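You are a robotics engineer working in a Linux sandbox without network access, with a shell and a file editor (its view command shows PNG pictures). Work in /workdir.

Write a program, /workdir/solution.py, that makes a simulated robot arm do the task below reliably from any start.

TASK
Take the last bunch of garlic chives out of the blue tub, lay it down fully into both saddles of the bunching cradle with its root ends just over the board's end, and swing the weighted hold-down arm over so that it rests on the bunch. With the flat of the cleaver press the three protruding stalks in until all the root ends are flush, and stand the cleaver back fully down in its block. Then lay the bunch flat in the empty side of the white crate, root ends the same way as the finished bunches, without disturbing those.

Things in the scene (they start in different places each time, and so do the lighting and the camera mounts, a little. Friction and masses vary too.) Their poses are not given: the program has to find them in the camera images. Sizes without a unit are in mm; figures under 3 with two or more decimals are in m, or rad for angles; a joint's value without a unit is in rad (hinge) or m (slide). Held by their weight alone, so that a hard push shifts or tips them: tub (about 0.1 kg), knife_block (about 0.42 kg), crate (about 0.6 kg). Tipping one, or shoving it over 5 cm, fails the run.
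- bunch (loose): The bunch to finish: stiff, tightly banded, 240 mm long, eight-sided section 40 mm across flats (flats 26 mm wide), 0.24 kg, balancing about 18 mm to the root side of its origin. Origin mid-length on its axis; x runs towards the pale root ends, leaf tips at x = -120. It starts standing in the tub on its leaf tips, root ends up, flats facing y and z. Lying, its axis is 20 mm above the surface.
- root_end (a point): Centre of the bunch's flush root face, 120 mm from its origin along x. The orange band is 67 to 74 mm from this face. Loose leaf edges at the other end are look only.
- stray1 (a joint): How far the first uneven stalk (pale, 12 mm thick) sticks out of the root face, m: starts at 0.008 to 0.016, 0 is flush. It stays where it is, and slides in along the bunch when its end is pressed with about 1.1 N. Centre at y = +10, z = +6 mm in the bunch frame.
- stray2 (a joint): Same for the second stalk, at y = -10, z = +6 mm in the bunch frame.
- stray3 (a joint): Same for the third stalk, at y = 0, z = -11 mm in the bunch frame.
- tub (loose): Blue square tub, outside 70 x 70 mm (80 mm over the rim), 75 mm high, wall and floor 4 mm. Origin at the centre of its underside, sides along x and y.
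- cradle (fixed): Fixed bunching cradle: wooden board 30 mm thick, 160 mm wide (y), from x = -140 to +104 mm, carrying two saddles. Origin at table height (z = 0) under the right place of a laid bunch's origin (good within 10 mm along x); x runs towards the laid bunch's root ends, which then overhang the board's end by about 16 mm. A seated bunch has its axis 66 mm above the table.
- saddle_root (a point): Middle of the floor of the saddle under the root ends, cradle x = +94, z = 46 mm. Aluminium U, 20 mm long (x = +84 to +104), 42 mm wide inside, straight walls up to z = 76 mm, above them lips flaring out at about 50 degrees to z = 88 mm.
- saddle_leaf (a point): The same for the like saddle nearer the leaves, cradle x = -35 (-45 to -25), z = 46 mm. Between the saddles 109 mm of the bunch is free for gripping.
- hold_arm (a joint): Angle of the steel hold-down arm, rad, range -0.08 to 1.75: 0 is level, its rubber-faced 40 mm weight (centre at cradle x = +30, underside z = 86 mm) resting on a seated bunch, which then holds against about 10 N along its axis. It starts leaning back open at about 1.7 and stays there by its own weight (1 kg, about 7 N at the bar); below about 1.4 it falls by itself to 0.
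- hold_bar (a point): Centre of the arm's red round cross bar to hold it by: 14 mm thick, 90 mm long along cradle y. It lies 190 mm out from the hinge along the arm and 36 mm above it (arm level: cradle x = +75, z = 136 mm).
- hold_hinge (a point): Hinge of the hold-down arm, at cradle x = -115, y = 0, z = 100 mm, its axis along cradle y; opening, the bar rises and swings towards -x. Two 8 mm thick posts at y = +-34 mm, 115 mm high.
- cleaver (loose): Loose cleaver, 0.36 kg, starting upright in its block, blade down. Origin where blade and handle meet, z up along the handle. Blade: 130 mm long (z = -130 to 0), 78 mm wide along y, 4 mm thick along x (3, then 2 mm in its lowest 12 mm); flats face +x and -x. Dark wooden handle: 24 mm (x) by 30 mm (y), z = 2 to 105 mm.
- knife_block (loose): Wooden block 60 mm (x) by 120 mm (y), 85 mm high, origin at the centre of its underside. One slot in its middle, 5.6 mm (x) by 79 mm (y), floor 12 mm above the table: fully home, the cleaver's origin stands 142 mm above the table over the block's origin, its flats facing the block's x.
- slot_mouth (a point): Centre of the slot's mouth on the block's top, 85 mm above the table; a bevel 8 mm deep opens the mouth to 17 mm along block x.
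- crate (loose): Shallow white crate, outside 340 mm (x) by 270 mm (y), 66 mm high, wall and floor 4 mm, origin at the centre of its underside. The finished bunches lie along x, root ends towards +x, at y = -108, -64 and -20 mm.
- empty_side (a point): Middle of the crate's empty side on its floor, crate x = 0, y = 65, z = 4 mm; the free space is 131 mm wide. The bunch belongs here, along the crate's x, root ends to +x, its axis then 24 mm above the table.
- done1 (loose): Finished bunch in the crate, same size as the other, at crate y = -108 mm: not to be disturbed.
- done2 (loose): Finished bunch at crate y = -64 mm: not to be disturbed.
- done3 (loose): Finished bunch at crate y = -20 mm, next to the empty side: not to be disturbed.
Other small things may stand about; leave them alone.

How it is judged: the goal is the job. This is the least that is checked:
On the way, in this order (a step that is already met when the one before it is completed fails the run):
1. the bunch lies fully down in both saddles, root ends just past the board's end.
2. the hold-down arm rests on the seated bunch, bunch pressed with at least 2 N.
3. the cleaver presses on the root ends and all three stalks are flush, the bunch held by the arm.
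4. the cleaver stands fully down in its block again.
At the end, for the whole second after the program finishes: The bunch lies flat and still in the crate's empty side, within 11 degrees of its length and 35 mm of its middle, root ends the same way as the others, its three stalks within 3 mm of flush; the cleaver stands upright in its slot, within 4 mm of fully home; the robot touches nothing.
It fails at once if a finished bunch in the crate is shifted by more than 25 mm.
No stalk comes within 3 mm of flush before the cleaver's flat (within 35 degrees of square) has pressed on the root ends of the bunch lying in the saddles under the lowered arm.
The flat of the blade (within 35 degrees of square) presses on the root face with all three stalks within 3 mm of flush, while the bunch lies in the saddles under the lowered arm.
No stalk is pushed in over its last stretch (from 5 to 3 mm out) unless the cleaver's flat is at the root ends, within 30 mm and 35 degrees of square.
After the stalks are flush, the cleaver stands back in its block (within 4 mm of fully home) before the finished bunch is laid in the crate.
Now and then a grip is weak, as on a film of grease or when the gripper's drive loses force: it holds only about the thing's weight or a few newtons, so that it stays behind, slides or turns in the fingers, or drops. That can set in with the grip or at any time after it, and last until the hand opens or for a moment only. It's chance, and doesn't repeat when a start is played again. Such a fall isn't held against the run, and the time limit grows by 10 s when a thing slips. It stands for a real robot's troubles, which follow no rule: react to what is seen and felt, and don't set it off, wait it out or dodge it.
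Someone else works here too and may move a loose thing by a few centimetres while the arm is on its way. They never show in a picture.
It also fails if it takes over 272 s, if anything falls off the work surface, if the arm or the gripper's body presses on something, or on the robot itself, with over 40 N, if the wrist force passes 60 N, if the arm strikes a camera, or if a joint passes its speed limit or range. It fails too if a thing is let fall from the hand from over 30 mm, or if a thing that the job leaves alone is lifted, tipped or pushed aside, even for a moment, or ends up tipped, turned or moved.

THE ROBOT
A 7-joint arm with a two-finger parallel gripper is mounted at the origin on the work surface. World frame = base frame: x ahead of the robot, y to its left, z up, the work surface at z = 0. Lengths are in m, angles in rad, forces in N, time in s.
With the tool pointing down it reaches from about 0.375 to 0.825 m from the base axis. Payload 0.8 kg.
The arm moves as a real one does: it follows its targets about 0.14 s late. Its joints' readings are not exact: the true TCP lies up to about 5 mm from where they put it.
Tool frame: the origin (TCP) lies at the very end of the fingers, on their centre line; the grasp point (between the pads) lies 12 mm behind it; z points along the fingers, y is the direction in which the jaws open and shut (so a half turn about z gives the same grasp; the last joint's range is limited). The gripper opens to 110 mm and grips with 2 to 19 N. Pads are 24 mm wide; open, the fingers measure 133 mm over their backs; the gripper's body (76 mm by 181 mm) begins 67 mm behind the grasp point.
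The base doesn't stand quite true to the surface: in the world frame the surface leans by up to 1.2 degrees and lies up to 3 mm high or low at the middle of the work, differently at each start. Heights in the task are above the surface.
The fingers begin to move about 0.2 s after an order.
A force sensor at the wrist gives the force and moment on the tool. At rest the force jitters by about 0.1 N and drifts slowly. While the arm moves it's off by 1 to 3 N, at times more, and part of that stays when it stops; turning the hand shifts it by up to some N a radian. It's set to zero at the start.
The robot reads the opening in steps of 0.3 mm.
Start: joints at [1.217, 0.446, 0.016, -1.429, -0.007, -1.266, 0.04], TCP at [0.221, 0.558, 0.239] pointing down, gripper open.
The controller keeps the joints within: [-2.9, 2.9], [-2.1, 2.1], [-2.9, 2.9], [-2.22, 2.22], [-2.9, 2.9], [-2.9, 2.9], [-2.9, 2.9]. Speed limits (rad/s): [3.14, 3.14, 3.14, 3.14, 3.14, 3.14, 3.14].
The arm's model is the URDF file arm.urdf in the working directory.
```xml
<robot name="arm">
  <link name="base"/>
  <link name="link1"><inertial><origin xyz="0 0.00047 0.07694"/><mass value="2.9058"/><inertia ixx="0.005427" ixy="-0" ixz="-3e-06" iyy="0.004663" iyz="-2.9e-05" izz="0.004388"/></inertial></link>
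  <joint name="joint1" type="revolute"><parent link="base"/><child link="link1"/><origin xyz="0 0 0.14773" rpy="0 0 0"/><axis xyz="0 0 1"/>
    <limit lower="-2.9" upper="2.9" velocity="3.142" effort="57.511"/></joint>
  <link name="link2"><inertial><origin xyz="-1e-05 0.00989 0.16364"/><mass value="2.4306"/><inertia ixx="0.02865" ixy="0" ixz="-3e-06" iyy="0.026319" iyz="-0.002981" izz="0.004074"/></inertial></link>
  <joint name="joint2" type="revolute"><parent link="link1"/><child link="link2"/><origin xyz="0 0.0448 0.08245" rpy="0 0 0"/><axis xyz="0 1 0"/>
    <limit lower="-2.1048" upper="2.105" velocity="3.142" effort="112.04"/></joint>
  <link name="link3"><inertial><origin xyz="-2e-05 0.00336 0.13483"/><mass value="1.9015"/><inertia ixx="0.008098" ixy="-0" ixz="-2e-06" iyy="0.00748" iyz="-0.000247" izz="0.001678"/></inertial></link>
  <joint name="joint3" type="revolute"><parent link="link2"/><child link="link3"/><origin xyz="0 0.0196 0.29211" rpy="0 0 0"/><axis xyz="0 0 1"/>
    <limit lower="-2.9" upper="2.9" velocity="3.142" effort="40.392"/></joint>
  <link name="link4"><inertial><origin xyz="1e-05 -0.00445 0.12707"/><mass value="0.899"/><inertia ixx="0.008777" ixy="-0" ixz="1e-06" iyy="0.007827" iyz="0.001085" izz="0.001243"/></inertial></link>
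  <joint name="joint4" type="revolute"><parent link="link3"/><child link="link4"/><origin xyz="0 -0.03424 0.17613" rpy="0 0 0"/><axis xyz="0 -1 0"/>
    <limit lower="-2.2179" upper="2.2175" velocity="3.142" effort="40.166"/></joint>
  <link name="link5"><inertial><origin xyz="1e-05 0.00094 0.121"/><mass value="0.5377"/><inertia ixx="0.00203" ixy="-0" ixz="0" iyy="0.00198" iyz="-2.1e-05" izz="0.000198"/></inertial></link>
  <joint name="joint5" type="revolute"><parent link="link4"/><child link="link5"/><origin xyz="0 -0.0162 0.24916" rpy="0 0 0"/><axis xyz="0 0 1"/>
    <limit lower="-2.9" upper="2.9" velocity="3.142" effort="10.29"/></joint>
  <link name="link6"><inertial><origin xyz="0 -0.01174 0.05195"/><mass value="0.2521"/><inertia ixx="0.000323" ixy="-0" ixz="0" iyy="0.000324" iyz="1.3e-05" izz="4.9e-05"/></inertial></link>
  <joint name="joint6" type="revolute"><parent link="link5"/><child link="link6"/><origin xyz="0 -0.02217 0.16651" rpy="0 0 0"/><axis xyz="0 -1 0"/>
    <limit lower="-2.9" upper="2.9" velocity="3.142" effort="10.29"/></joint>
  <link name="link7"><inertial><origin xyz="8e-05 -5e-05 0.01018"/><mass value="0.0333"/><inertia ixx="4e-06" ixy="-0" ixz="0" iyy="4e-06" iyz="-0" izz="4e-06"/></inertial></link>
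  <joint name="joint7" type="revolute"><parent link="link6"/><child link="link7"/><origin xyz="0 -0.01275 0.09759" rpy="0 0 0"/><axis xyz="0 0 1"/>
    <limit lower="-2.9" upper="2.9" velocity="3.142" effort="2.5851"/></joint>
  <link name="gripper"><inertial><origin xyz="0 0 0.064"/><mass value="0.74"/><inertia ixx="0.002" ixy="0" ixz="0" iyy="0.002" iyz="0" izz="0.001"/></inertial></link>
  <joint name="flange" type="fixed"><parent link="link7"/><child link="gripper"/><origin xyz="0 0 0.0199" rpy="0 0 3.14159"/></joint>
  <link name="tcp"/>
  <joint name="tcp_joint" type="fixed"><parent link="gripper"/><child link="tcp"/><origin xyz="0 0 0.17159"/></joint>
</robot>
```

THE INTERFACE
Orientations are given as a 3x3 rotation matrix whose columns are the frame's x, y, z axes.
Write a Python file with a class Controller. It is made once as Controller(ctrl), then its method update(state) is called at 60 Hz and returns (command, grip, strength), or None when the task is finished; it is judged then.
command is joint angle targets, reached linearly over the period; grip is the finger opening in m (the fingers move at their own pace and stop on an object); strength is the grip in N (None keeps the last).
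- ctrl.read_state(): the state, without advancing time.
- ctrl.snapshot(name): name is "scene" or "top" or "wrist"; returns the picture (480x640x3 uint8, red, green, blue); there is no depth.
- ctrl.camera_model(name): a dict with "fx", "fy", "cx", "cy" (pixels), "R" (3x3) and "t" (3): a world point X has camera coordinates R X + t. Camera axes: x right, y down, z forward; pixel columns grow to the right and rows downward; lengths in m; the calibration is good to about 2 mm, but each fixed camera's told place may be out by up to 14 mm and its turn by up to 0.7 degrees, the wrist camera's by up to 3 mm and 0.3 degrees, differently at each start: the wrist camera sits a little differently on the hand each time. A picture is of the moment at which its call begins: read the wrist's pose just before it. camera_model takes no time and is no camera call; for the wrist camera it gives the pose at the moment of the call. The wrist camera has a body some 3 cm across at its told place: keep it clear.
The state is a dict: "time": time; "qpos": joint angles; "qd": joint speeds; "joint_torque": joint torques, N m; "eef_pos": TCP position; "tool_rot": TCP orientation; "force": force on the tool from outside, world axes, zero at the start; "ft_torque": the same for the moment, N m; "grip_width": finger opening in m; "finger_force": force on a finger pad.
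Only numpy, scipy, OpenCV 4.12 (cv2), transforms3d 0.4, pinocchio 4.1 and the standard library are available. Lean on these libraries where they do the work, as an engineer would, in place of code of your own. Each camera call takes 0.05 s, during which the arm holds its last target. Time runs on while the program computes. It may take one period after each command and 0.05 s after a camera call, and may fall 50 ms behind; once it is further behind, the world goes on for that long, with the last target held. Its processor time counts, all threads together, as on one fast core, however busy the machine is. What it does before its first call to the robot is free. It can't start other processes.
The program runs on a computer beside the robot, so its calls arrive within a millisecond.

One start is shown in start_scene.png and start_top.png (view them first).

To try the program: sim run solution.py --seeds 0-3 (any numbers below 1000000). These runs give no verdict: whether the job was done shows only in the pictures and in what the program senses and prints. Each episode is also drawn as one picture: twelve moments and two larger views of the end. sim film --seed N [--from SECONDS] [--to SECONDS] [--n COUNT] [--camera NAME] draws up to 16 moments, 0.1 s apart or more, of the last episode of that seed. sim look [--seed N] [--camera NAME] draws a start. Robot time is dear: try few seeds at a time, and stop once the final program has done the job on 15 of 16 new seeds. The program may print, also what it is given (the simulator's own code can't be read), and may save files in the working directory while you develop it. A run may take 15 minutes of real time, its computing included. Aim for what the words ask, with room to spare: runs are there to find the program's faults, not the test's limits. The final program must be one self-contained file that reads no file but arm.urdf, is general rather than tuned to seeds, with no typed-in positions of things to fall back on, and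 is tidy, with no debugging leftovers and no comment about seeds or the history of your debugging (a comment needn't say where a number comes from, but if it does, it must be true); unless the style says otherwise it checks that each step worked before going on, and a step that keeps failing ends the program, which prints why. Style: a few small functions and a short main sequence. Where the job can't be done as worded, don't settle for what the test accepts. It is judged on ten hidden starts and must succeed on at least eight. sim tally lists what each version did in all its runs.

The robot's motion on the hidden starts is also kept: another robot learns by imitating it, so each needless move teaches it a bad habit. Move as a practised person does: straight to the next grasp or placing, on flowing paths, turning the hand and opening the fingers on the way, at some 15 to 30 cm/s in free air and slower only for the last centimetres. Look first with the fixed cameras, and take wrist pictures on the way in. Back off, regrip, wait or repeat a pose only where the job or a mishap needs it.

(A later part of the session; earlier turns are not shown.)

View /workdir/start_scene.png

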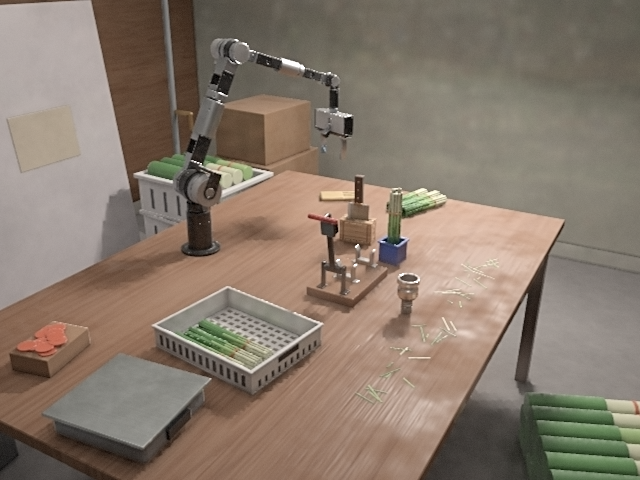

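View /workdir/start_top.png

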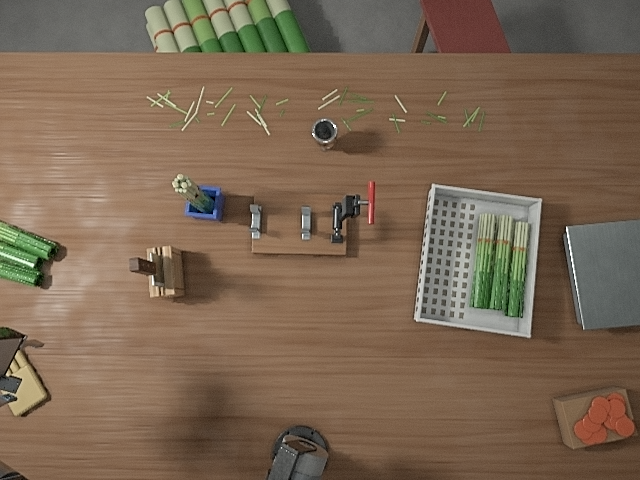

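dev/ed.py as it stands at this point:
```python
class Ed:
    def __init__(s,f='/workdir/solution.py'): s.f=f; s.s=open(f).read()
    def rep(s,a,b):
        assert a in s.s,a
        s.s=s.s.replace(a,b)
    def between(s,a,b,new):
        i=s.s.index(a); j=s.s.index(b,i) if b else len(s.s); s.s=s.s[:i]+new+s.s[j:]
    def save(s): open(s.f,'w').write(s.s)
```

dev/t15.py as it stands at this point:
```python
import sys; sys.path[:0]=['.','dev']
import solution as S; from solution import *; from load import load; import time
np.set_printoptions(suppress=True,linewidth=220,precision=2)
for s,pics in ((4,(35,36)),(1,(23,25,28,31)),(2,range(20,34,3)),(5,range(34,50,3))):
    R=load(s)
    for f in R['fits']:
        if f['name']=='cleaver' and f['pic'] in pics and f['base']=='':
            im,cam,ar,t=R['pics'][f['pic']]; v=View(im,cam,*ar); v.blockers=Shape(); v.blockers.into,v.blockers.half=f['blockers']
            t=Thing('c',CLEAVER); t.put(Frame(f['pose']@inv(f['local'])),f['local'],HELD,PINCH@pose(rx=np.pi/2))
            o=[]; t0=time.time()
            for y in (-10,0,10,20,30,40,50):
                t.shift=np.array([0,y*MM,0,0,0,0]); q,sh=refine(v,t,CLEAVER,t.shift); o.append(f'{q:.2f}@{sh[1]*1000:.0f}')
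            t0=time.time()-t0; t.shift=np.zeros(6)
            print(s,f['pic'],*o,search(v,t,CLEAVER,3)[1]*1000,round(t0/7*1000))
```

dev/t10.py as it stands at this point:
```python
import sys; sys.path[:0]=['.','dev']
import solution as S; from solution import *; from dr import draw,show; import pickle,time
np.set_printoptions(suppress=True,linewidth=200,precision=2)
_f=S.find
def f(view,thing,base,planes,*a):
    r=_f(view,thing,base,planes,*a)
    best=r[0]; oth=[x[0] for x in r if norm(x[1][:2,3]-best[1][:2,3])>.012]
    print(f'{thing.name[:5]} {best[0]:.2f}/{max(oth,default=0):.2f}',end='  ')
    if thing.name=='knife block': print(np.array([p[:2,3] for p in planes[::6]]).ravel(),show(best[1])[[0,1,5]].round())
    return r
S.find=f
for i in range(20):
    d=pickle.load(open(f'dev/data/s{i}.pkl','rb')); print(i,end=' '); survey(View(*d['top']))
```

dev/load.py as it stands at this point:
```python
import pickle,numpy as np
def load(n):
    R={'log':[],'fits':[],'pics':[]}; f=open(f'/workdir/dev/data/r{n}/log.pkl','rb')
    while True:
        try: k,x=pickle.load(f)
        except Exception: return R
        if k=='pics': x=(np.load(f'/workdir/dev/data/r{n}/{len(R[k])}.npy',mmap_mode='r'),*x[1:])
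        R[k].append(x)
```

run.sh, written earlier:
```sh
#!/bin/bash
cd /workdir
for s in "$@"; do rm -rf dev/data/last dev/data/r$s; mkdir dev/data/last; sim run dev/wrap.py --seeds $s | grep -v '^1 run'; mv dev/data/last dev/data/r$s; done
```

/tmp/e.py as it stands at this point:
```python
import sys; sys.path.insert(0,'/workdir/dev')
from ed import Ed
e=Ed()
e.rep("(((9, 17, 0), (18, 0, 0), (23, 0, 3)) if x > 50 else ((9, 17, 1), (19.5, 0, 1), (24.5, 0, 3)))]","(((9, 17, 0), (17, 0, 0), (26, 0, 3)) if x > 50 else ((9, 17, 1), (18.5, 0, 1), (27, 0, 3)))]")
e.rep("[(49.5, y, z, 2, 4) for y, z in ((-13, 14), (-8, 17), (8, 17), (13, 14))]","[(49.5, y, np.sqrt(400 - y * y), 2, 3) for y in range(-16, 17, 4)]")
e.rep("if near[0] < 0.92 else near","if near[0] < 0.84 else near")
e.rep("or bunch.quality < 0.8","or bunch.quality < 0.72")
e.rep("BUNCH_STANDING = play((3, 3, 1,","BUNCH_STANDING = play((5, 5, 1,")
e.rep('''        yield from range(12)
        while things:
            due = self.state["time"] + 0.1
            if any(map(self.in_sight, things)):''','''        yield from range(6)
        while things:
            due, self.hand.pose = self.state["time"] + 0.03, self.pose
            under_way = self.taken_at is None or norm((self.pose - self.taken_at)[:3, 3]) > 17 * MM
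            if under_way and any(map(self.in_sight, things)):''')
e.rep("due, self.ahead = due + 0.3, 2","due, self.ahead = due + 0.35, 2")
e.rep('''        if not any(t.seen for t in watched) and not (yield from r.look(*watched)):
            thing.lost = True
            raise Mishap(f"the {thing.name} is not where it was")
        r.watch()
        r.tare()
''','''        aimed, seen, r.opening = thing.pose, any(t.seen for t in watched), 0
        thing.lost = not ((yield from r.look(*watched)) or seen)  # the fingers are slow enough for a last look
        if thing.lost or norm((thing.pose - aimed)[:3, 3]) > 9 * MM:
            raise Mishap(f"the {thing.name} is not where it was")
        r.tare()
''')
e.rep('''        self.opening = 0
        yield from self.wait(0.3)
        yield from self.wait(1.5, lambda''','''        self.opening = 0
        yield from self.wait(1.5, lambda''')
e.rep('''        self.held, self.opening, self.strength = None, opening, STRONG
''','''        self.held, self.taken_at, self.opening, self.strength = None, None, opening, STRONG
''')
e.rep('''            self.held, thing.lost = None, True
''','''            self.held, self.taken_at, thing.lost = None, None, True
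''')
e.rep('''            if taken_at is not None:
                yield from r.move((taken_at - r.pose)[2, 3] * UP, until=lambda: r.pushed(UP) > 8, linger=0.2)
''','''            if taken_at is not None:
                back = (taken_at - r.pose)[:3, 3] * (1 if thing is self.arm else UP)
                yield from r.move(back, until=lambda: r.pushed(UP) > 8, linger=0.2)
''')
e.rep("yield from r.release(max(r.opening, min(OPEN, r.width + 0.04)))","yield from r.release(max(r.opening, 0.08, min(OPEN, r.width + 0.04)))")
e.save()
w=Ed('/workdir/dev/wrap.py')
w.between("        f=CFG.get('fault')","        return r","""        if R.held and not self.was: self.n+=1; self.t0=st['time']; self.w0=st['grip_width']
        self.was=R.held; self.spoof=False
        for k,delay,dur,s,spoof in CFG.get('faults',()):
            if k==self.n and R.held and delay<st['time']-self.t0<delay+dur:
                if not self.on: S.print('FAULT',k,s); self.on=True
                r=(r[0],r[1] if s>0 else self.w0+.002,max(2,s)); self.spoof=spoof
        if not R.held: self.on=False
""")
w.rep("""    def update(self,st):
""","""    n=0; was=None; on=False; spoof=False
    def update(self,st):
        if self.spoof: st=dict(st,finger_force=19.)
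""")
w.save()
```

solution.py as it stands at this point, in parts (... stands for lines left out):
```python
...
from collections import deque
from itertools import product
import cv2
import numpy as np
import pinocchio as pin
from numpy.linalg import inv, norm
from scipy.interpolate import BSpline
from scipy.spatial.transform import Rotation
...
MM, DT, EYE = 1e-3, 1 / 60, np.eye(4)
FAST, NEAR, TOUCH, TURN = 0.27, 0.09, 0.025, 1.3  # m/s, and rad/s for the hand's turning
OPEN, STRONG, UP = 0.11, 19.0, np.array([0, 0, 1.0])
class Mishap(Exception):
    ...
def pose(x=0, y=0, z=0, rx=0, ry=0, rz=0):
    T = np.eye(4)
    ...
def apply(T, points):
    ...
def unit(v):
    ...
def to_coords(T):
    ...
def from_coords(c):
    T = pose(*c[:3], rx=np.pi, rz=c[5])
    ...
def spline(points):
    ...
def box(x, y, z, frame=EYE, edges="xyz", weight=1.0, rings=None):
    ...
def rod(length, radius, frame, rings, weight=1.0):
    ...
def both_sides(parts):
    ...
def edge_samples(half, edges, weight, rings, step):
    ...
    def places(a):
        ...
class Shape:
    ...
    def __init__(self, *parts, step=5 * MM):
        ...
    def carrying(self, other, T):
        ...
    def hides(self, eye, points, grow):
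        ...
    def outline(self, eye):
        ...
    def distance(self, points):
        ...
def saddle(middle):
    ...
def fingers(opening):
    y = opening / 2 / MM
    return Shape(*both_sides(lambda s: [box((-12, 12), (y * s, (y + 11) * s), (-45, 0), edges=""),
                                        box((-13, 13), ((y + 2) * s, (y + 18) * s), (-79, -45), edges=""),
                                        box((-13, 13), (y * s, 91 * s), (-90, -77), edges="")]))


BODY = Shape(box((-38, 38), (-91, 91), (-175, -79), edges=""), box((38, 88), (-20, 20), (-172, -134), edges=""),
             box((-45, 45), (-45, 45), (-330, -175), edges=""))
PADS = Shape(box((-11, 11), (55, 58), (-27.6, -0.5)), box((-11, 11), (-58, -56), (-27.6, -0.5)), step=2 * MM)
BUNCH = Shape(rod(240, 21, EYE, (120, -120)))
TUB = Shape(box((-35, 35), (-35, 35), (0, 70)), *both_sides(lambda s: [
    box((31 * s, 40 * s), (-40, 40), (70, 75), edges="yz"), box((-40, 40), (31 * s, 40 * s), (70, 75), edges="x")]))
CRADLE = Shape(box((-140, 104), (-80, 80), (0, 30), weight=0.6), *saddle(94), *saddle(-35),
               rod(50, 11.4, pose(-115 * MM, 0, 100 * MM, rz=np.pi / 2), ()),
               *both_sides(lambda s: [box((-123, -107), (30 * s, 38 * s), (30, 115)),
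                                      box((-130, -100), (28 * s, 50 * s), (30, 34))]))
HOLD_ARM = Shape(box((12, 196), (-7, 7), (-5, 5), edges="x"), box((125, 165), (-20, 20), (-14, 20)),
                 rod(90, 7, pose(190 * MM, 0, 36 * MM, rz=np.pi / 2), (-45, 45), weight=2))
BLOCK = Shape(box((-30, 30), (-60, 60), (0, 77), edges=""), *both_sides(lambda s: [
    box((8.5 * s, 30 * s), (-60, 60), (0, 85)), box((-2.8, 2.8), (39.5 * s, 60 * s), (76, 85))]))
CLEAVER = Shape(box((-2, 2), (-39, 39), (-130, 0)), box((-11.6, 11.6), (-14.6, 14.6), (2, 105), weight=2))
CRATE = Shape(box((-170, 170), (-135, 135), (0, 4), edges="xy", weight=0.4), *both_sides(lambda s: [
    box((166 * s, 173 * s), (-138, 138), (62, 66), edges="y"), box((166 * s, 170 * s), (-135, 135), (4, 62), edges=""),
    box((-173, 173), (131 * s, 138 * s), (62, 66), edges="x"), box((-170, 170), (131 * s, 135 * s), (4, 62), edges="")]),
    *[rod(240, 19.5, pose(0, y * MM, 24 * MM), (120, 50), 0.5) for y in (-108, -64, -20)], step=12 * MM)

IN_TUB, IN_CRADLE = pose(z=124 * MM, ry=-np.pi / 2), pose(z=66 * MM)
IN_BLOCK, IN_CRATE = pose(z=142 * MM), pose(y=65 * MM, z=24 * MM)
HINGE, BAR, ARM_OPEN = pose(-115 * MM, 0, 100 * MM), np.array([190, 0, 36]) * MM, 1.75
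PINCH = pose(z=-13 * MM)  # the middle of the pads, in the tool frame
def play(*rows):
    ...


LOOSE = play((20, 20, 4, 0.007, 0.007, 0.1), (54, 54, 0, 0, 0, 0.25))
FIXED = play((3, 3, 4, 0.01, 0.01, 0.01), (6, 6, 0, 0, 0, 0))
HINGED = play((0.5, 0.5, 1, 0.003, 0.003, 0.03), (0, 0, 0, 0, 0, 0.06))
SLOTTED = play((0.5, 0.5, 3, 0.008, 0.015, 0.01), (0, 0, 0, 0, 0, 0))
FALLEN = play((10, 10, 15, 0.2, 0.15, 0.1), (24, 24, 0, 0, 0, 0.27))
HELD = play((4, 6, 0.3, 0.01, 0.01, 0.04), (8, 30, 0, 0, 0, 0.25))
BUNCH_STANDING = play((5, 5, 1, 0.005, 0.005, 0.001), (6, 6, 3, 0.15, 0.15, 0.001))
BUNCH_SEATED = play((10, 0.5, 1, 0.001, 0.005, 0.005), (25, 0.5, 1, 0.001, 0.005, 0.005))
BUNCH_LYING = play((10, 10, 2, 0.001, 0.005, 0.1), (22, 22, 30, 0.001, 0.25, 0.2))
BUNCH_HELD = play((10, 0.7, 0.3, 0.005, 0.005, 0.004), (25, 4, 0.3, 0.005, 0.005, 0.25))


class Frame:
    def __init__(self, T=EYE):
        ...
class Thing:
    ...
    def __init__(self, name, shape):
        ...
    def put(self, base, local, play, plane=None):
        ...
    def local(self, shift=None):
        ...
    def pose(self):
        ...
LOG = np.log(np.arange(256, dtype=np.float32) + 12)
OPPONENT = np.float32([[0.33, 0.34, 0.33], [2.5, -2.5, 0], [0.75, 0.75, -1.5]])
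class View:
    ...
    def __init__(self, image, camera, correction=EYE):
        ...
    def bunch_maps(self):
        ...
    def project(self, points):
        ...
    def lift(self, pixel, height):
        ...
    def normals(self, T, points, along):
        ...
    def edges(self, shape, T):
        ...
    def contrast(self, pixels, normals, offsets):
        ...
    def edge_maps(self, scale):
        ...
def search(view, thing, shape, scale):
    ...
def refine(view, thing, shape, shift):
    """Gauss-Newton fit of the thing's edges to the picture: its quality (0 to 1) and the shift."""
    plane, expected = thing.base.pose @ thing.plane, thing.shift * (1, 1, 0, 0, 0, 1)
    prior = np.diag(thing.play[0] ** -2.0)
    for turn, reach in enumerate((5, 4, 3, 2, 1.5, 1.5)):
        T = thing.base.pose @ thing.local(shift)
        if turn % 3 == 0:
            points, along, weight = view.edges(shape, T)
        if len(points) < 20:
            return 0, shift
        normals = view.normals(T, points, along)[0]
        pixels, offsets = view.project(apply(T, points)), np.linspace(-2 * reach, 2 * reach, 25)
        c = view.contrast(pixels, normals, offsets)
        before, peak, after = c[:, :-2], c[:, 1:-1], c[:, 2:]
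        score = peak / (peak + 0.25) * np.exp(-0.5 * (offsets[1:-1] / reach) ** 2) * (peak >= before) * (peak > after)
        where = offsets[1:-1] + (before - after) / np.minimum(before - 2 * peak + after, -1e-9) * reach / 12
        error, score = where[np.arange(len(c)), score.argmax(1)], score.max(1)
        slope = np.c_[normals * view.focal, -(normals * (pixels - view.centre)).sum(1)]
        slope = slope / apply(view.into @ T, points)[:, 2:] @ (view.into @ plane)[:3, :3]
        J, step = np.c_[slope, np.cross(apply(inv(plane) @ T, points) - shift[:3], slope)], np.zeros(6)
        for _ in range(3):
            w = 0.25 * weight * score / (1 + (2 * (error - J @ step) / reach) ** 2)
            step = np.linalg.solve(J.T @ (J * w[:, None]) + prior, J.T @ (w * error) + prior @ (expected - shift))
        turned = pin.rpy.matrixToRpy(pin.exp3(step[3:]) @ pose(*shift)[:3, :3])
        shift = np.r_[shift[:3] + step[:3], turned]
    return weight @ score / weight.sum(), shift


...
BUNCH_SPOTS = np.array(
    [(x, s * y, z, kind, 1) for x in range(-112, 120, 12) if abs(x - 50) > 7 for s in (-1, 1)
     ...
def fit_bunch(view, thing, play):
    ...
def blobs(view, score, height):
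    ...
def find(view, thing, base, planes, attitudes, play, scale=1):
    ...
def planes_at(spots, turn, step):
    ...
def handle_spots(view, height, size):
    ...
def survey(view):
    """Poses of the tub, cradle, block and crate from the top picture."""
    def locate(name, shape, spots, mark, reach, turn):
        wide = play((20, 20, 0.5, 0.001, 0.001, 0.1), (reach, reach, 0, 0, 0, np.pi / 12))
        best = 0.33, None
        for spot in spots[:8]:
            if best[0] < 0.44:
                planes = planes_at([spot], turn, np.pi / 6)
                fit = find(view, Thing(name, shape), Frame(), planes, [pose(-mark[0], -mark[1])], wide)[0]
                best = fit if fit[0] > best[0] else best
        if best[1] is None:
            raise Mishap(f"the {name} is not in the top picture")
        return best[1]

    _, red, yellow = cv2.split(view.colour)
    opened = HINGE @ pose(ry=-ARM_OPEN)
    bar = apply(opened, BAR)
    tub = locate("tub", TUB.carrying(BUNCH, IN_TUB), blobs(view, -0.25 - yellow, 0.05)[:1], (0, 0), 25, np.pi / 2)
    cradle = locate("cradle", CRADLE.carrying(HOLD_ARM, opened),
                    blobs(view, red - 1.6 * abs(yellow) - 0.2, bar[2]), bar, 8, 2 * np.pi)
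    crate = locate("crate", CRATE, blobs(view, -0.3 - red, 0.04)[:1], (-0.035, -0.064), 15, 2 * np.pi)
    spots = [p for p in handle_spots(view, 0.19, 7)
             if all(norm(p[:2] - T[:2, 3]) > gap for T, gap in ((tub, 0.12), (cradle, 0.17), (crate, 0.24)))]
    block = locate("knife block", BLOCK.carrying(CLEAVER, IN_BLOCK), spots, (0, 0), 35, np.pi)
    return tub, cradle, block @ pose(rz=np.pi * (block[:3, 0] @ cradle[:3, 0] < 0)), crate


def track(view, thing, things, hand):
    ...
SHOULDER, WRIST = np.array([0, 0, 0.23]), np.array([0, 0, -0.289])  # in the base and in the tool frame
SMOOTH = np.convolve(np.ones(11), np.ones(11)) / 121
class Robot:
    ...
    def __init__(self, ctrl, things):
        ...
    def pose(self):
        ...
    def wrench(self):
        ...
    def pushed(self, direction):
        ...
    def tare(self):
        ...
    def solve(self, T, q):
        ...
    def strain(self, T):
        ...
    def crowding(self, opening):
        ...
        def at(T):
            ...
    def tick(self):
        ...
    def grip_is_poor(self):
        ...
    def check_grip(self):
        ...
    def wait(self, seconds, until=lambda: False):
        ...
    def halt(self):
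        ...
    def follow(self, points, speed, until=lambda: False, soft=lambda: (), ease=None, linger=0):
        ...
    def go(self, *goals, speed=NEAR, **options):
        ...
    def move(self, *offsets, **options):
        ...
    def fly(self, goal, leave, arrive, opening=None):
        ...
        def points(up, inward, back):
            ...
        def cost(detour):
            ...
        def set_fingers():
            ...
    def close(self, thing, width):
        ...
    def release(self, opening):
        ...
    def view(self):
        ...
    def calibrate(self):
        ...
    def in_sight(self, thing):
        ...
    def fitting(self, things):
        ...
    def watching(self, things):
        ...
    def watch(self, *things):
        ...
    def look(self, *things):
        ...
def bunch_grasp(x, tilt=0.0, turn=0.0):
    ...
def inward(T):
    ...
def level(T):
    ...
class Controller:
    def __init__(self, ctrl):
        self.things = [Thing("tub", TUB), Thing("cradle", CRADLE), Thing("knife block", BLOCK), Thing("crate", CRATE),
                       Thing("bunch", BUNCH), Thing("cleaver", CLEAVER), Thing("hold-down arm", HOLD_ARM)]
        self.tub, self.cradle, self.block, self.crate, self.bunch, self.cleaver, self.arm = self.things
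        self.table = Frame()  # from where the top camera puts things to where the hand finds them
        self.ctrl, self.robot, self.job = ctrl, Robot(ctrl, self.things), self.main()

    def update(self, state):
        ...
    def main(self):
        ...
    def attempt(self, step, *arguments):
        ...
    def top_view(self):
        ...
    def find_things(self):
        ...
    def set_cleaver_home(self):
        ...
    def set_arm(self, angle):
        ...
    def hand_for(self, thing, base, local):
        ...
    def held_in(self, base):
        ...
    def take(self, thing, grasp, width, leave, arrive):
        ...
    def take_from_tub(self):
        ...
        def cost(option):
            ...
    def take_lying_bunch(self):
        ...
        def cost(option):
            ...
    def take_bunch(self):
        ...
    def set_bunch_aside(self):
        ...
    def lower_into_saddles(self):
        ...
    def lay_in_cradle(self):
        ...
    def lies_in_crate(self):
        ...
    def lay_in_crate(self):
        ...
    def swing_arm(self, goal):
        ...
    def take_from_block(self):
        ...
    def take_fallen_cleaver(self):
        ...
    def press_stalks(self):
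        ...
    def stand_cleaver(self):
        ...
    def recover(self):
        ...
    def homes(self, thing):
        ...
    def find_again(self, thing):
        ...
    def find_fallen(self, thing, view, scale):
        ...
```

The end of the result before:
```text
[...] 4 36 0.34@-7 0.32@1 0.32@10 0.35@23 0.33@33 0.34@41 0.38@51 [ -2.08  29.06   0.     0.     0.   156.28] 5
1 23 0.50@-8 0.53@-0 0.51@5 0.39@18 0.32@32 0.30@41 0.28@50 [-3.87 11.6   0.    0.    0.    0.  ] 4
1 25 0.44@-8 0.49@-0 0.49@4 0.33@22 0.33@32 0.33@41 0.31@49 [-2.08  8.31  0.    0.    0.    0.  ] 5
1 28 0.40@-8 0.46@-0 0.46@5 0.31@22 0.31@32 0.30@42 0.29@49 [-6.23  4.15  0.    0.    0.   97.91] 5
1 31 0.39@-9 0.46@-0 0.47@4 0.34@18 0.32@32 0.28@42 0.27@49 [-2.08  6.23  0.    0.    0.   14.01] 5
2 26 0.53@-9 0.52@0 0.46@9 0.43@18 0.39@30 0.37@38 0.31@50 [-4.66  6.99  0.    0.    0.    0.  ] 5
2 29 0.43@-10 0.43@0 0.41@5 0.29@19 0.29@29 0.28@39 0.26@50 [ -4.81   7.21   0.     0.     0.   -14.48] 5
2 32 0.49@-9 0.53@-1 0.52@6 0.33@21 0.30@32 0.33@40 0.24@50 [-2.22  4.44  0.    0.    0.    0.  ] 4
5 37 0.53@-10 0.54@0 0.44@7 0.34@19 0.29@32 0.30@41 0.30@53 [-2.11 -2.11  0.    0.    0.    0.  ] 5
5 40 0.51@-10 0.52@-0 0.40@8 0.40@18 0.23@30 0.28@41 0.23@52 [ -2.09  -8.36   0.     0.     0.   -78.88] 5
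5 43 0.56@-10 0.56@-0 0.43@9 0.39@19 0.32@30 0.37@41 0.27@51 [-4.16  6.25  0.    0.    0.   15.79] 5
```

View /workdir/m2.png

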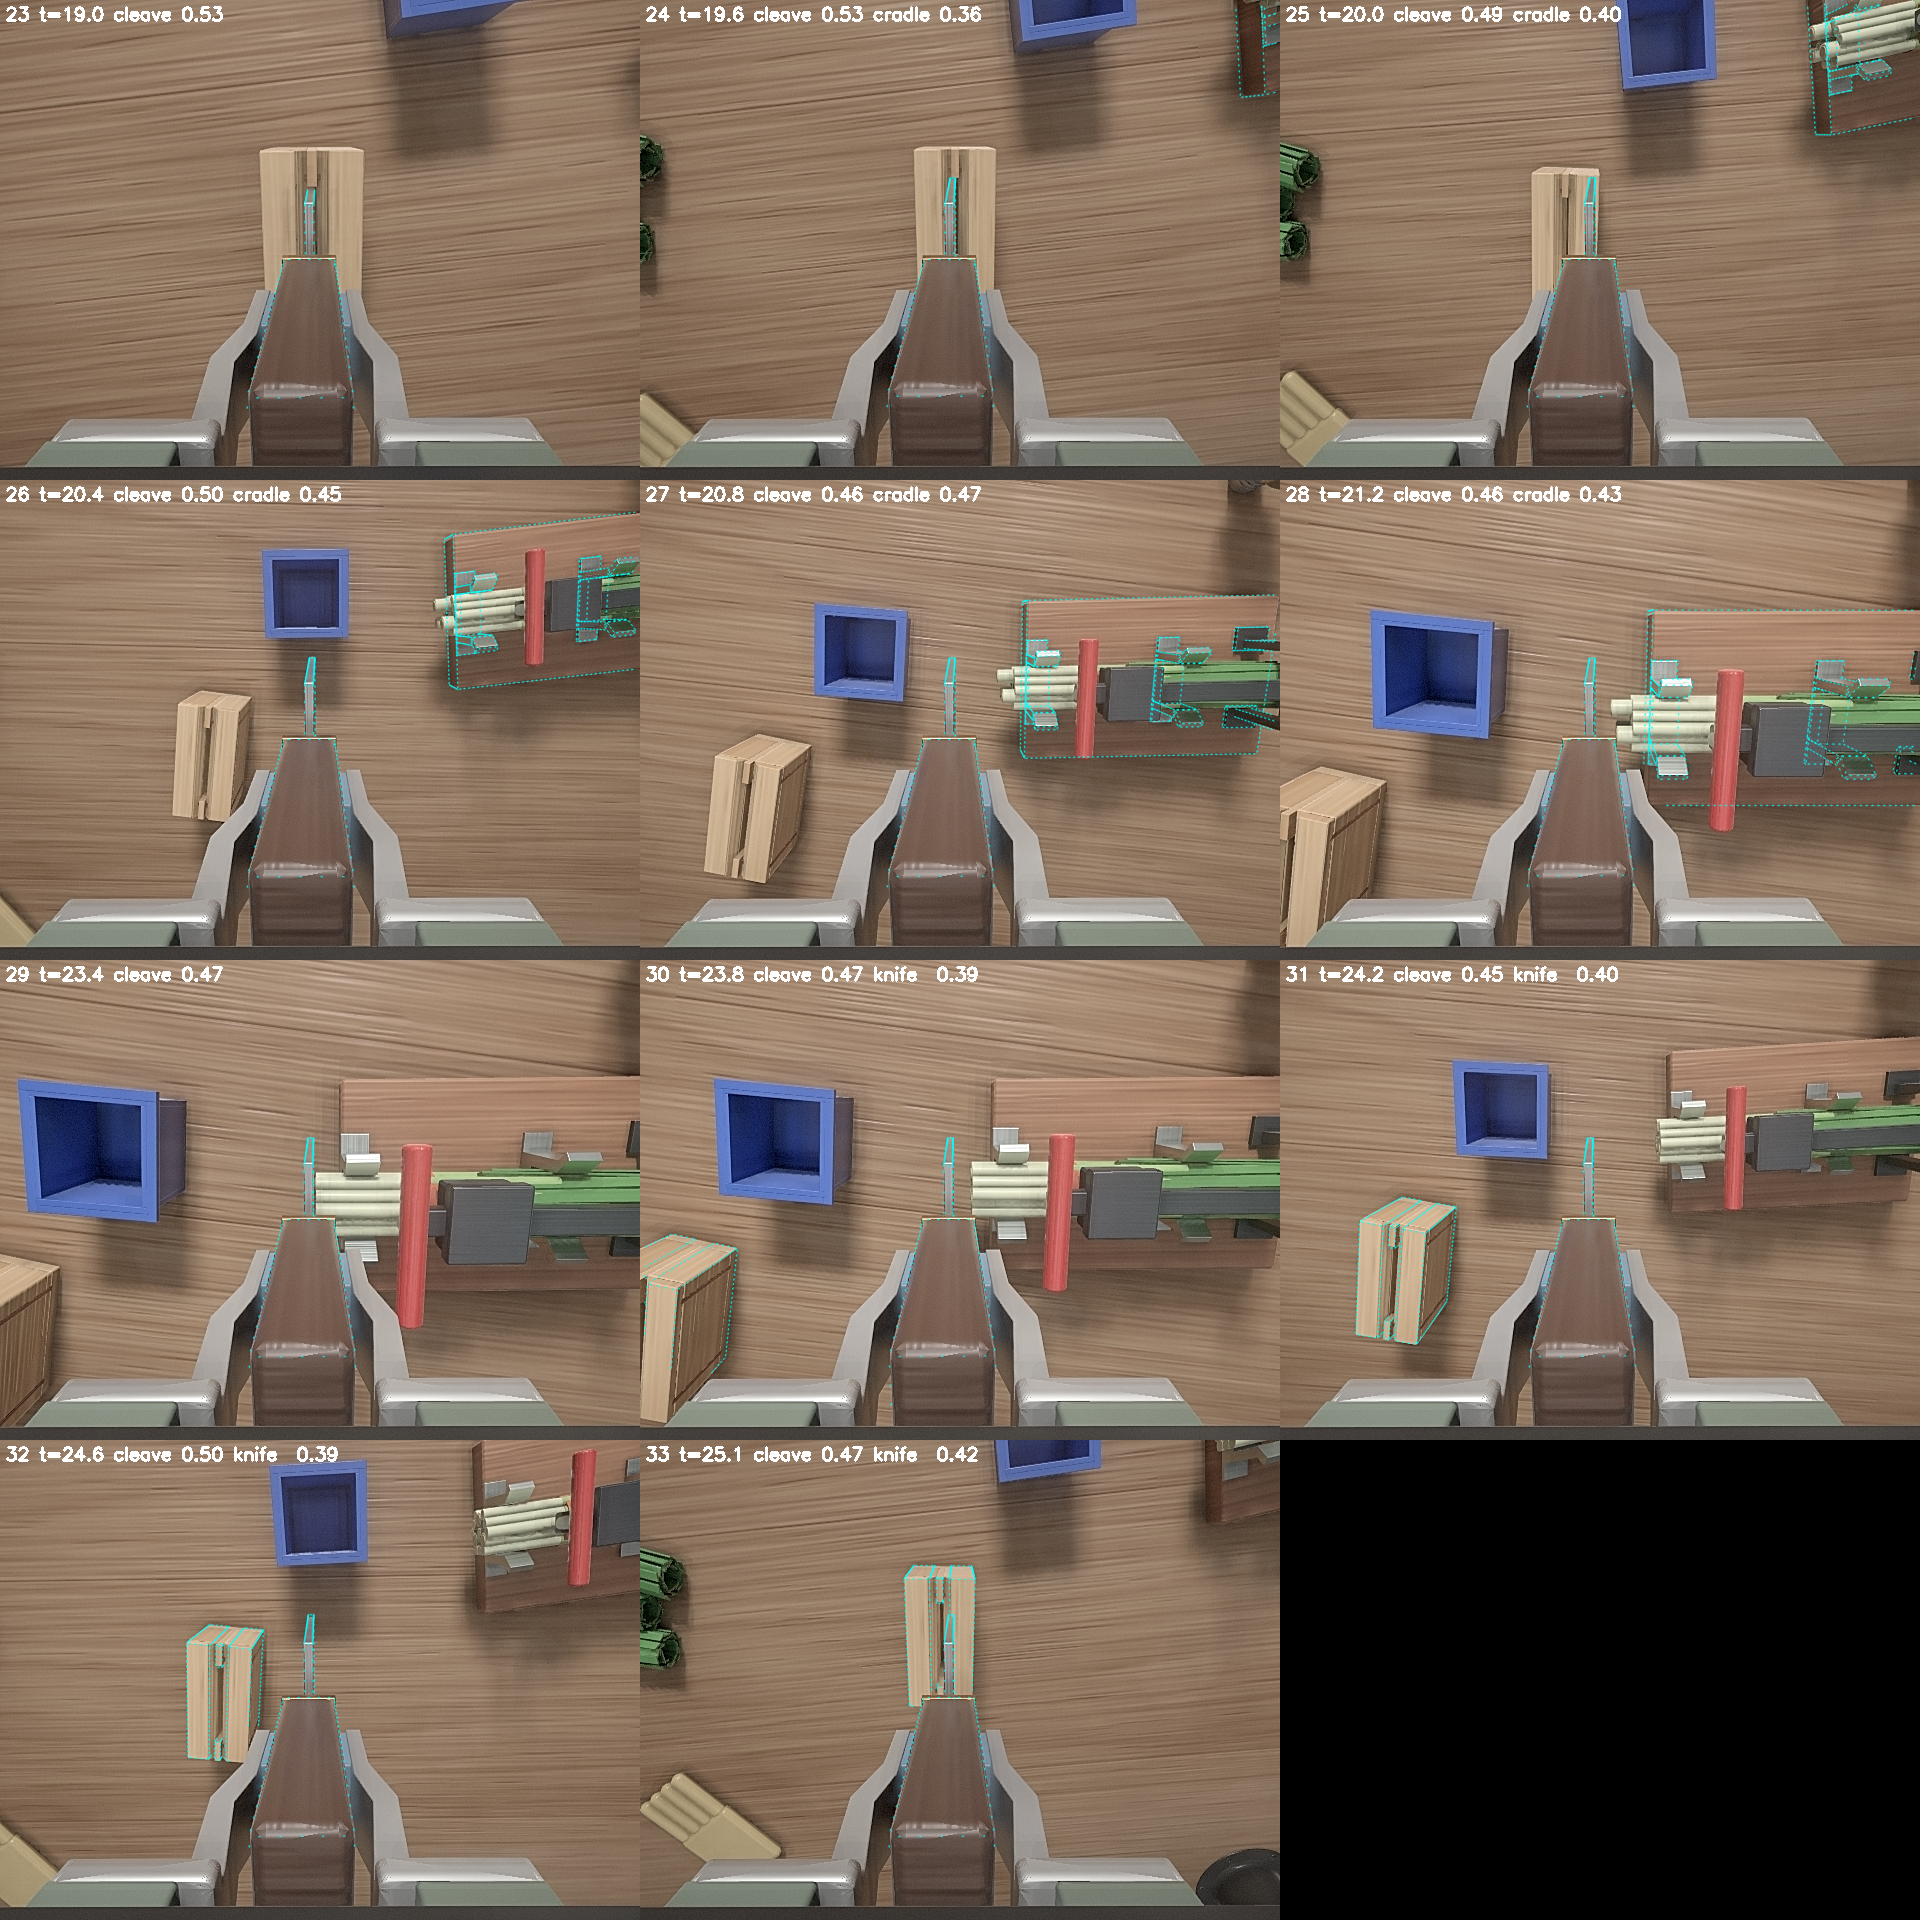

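```bash
cd /workdir && cat > /tmp/e.py <<'EOF'
import sys; sys.path.insert(0,'/workdir/dev')
from ed import Ed
e=Ed()
e.rep('''CLEAVER = Shape(box((-2, 2), (-39, 39), (-130, 0)), box((-11.6, 11.6), (-14.6, 14.6), (2, 105), weight=2))''',
'''CLEAVER = Shape(box((-2, 2), (-39, 39), (-130, 0)), box((-11.6, 11.6), (-14.6, 14.6), (2, 105), weight=1.5),
                box((-11.6, 11.6), (-14.6, 14.6), (1, 2), edges="xy", weight=3))''')
e.rep('''    plane, expected = thing.base.pose @ thing.plane, thing.shift * (1, 1, 0, 0, 0, 1)
    prior''','''    plane, expected = thing.base.pose @ thing.plane, shift * (1, 1, 0, 0, 0, 1)
    prior''')
e.save()
EOF
python3 /tmp/e.py; python3 dev/t15.py; python3 dev/t10.py | cut -c1-100 | tail -30
```

```text
4 35 0.30@-10 0.30@-1 0.27@8 0.38@19 0.46@29 0.39@38 0.38@47 [  0.    28.93   0.     0.     0.   -25.67] 5
4 36 0.26@-7 0.26@1 0.26@10 0.28@23 0.27@32 0.37@41 0.40@51 [   0.     29.26    0.      0.      0.   -164.53] 5
1 23 0.51@-8 0.53@-0 0.52@5 0.40@18 0.24@32 0.23@41 0.21@50 [-4.06 12.18  0.    0.    0.    0.  ] 5
1 25 0.47@-8 0.51@0 0.51@4 0.40@18 0.27@32 0.27@41 0.26@50 [ -6.23  16.62   0.     0.     0.   -14.07] 6
1 28 0.43@-8 0.48@-0 0.49@5 0.29@22 0.27@32 0.30@42 0.29@49 [-2.08  6.23  0.    0.    0.   14.08] 6
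1 31 0.43@-9 0.49@0 0.49@4 0.29@18 0.29@32 0.27@41 0.26@49 [-2.06  8.26  0.    0.    0.    0.  ] 6
2 26 0.52@-10 0.51@0 0.41@9 0.36@18 0.32@30 0.30@39 0.24@51 [ -8.9   15.58   0.     0.     0.   -27.93] 6
2 29 0.47@-10 0.50@-0 0.45@5 0.27@19 0.25@30 0.26@39 0.24@50 [ -6.74  11.23   0.     0.     0.   -13.95] 5
2 32 0.51@-9 0.58@-1 0.55@6 0.30@21 0.26@32 0.26@40 0.21@50 [-2.11  4.23  0.    0.    0.    0.  ] 5
5 37 0.51@-10 0.55@-0 0.47@8 0.30@20 0.24@31 0.24@40 0.26@52 [-4.2  12.61  0.    0.    0.   13.94] 5
5 40 0.48@-10 0.52@-0 0.44@8 0.36@18 0.26@29 0.30@41 0.20@52 [ -4.18  -4.18   0.     0.     0.   -98.22] 6
5 43 0.53@-10 0.56@-0 0.46@9 0.31@21 0.31@30 0.30@41 0.24@50 [-4.17  6.25  0.    0.    0.   16.39] 6
0 tub 0.55/0.00  cradl 0.50/0.35  crate 0.46/0.28  knife 0.52/0.00  [0.65 0.29] [652. 294. 102.]
1 tub 0.50/0.00  cradl 0.51/0.27  crate 0.53/0.26  knife 0.54/0.00  [0.42 0.42] [419. 409.  84.]
2 tub 0.55/0.00  cradl 0.50/0.31  crate 0.45/0.31  knife 0.55/0.36  [0.46 0.35] [458. 358.  87.]
3 tub 0.56/0.43  cradl 0.51/0.31  crate 0.43/0.30  knife 0.30/0.28  [0.01 0.55] [  2. 590.   3.]
knife 0.50/0.35  [0.6  0.26] [596. 262.  88.]
4 tub 0.52/0.00  cradl 0.50/0.31  crate 0.46/0.35  knife 0.51/0.00  [0.61 0.28] [612. 294.  86.]
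5 tub 0.56/0.00  cradl 0.52/0.38  crate 0.52/0.31  knife 0.53/0.36  [0.64 0.27] [643. 279.  87.]
6 tub 0.42/0.00  cradl 0.50/0.28  crate 0.45/0.22  knife 0.50/0.00  [0.44 0.38] [434. 378.  74.]
7 tub 0.54/0.00  cradl 0.48/0.37  crate 0.47/0.28  knife 0.53/0.37  [0.45 0.33] [450. 339.  82.]
8 tub 0.58/0.00  cradl 0.54/0.42  crate 0.51/0.32  knife 0.52/0.00  [0.62 0.25] [619. 256.  79.]
9 tub 0.55/0.00  cradl 0.53/0.30  crate 0.51/0.27  knife 0.60/0.33  [0.47 0.39] [473. 398.  72.]
10 tub 0.50/0.00  cradl 0.48/0.38  crate 0.46/0.25  knife 0.30/0.24  [-0.01  0.59] [-22. 615.  14.]
knife 0.45/0.27  [0.64 0.28] [643. 293.  92.]
11 tub 0.50/0.00  cradl 0.52/0.30  crate 0.53/0.26  knife 0.49/0.00  [0.6  0.27] [604. 268.  96.]
12 tub 0.53/0.00  cradl 0.52/0.32  crate 0.49/0.27  knife 0.51/0.00  [0.41 0.39] [414. 389.  76.]
13 tub 0.51/0.00  cradl 0.50/0.36  crate 0.52/0.27  knife 0.47/0.32  [0.65 0.27] [656. 276.  75.]
14 tub 0.53/0.00  cradl 0.53/0.45  crate 0.48/0.27  knife 0.53/0.00  [0.42 0.4 ] [426. 398.  96.]
15 tub 0.52/0.00  cradl 0.46/0.27  crate 0.50/0.24  knife 0.48/0.00  [0.64 0.29] [640. 296.  92.]
16 tub 0.55/0.00  cradl 0.54/0.34  crate 0.47/0.28  knife 0.57/0.00  [0.39 0.38] [394. 383.  78.]
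17 tub 0.41/0.00  cradl 0.46/0.30  crate 0.47/0.24  knife 0.48/0.31  [0.41 0.37] [410. 379.  76.]
18 tub 0.52/0.00  cradl 0.50/0.27  crate 0.48/0.27  knife 0.51/0.00  [0.44 0.39] [437. 384. 104.]
19 tub 0.48/0.00  cradl 0.48/0.29  crate 0.47/0.29  knife 0.49/0.33  [0.45 0.39] [449. 400.  88.]
```

```bash
cd /workdir && cat > /tmp/e.py <<'EOF'
import sys; sys.path.insert(0,'/workdir/dev')
from ed import Ed
e=Ed()
e.rep("HELD = play((4, 6, 0.3, 0.01, 0.01, 0.04), (8, 30, 0, 0, 0, 0.25))","HELD = play((1.5, 6, 0.3, 0.01, 0.01, 0.04), (2, 40, 0, 0, 0, 0.25))")
e.save()
EOF
python3 /tmp/e.py; python3 dev/t15.py; cat > dev/t16.py <<'EOF'
import sys; sys.path[:0]=['.','dev']
import solution as S; from solution import *; from load import load; import time
np.set_printoptions(suppress=True,linewidth=220,precision=2)
for s in (1,2,3,4,5,8):
    R=load(s); o={True:[],False:[]}
    for f in R['fits']:
        if f['name']=='knife block' and f['q']>.3:
            im,cam,ar,t=R['pics'][f['pic']]; v=View(im,cam,*ar); v.blockers=Shape(); v.blockers.into,v.blockers.half=f['blockers']
            held=[l for l in R['log'] if l['st']['time']<=t+1e-6][-1]['held']
            v.blockers=v.blockers.carrying(BLOCK,f['pose'])
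            c=Thing('c',CLEAVER); c.put(Frame(f['pose']),IN_BLOCK,SLOTTED,pose(z=.05))
            if len(v.edges(CLEAVER,c.pose)[0])>=70: o[held=='cleaver'].append(refine(v,c,CLEAVER,c.shift)[0])
    print(s,'present',np.array(o[False]),'absent',np.array(o[True]))
EOF
python3 dev/t16.py; echo '{"faults":[[3,1.5,0.6,0,0]],"stop":32}' > dev/cfg.json; dev/run.sh 6
```

```text
4 35 0.29@-8 0.30@0 0.28@9 0.38@20 0.46@30 0.39@38 0.38@46 [  0.    28.93   0.     0.     0.   -25.67] 5
4 36 0.25@-8 0.27@1 0.26@10 0.27@22 0.27@32 0.38@43 0.40@52 [  2.09  39.71   0.     0.     0.   -61.7 ] 5
1 23 0.51@-8 0.53@-0 0.52@4 0.41@17 0.24@32 0.24@41 0.21@50 [-2.03  8.12  0.    0.    0.    0.  ] 4
1 25 0.47@-8 0.51@0 0.51@4 0.40@17 0.27@32 0.29@41 0.26@49 [ -2.08   4.16   0.     0.     0.   -14.07] 5
1 28 0.43@-8 0.48@-0 0.49@5 0.29@21 0.27@32 0.30@42 0.29@49 [-2.08  6.23  0.    0.    0.   14.08] 5
1 31 0.44@-7 0.49@0 0.50@4 0.29@18 0.29@31 0.28@42 0.26@49 [-2.06  8.26  0.    0.    0.    0.  ] 6
2 26 0.52@-10 0.52@-0 0.39@10 0.37@18 0.30@30 0.29@38 0.23@53 [-2.23  2.23  0.    0.    0.   13.97] 5
2 29 0.48@-10 0.50@-1 0.45@5 0.27@19 0.25@29 0.27@39 0.24@49 [-2.25  2.25  0.    0.    0.    0.  ] 5
2 32 0.52@-9 0.58@-1 0.53@6 0.30@20 0.26@32 0.27@39 0.21@51 [-2.11  4.23  0.    0.    0.    0.  ] 5
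5 37 0.51@-10 0.55@-0 0.48@7 0.29@21 0.24@32 0.24@40 0.25@52 [-2.1   8.41  0.    0.    0.   41.82] 5
5 40 0.48@-10 0.52@-0 0.44@7 0.35@18 0.27@30 0.33@39 0.20@53 [-2.09  4.18  0.    0.    0.    0.  ] 5
5 43 0.53@-10 0.56@-0 0.46@8 0.31@21 0.31@30 0.30@41 0.24@48 [-2.08  4.17  0.    0.    0.    0.  ] 5
1 present [0.38 0.34 0.44 0.51] absent [0.11 0.17]
2 present [0.34 0.4  0.49 0.58] absent [0.12 0.16]
3 present [0.43 0.52 0.53 0.56] absent [0.16 0.2  0.27]
4 present [0.38 0.35 0.38 0.4  0.34] absent []
5 present [0.54 0.57 0.51 0.56] absent [0.11 0.19]
8 present [0.49 0.58 0.61 0.65] absent [0.19 0.2  0.25 0.22]
seed 6: stopped at 31.17 s: the force at the wrist passed 60 N (31.17 s, 2.14 s of it while the program computed)
  peaks (forces smoothed over 0.04 s; joint_speed as a share of its limit): {'wrist_N': 62.06, 'joint_speed': 0.55}
  printed:
    [20.4] FAULT 3 0
    [21.2] press_stalks: the cleaver slipped out of the fingers
    [23.2] home 0 0 [0. 0. 0. 0. 0. 0.]
    [23.2] fallen 0.44514795721415407 [0.54 0.32 0.06]
    [26.1] press_stalks: the cleaver is not where it was
    [28.2] home 0 0.22654172758790558 [0. 0. 0. 0. 0. 0.]
    [28.2] fallen 0.5948075612521795 [0.62 0.14 0.04]
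    [31.1] press_stalks: the hand met something hard
seed 6 drawn, picture: /workdir/pics/film_40_6.png
```

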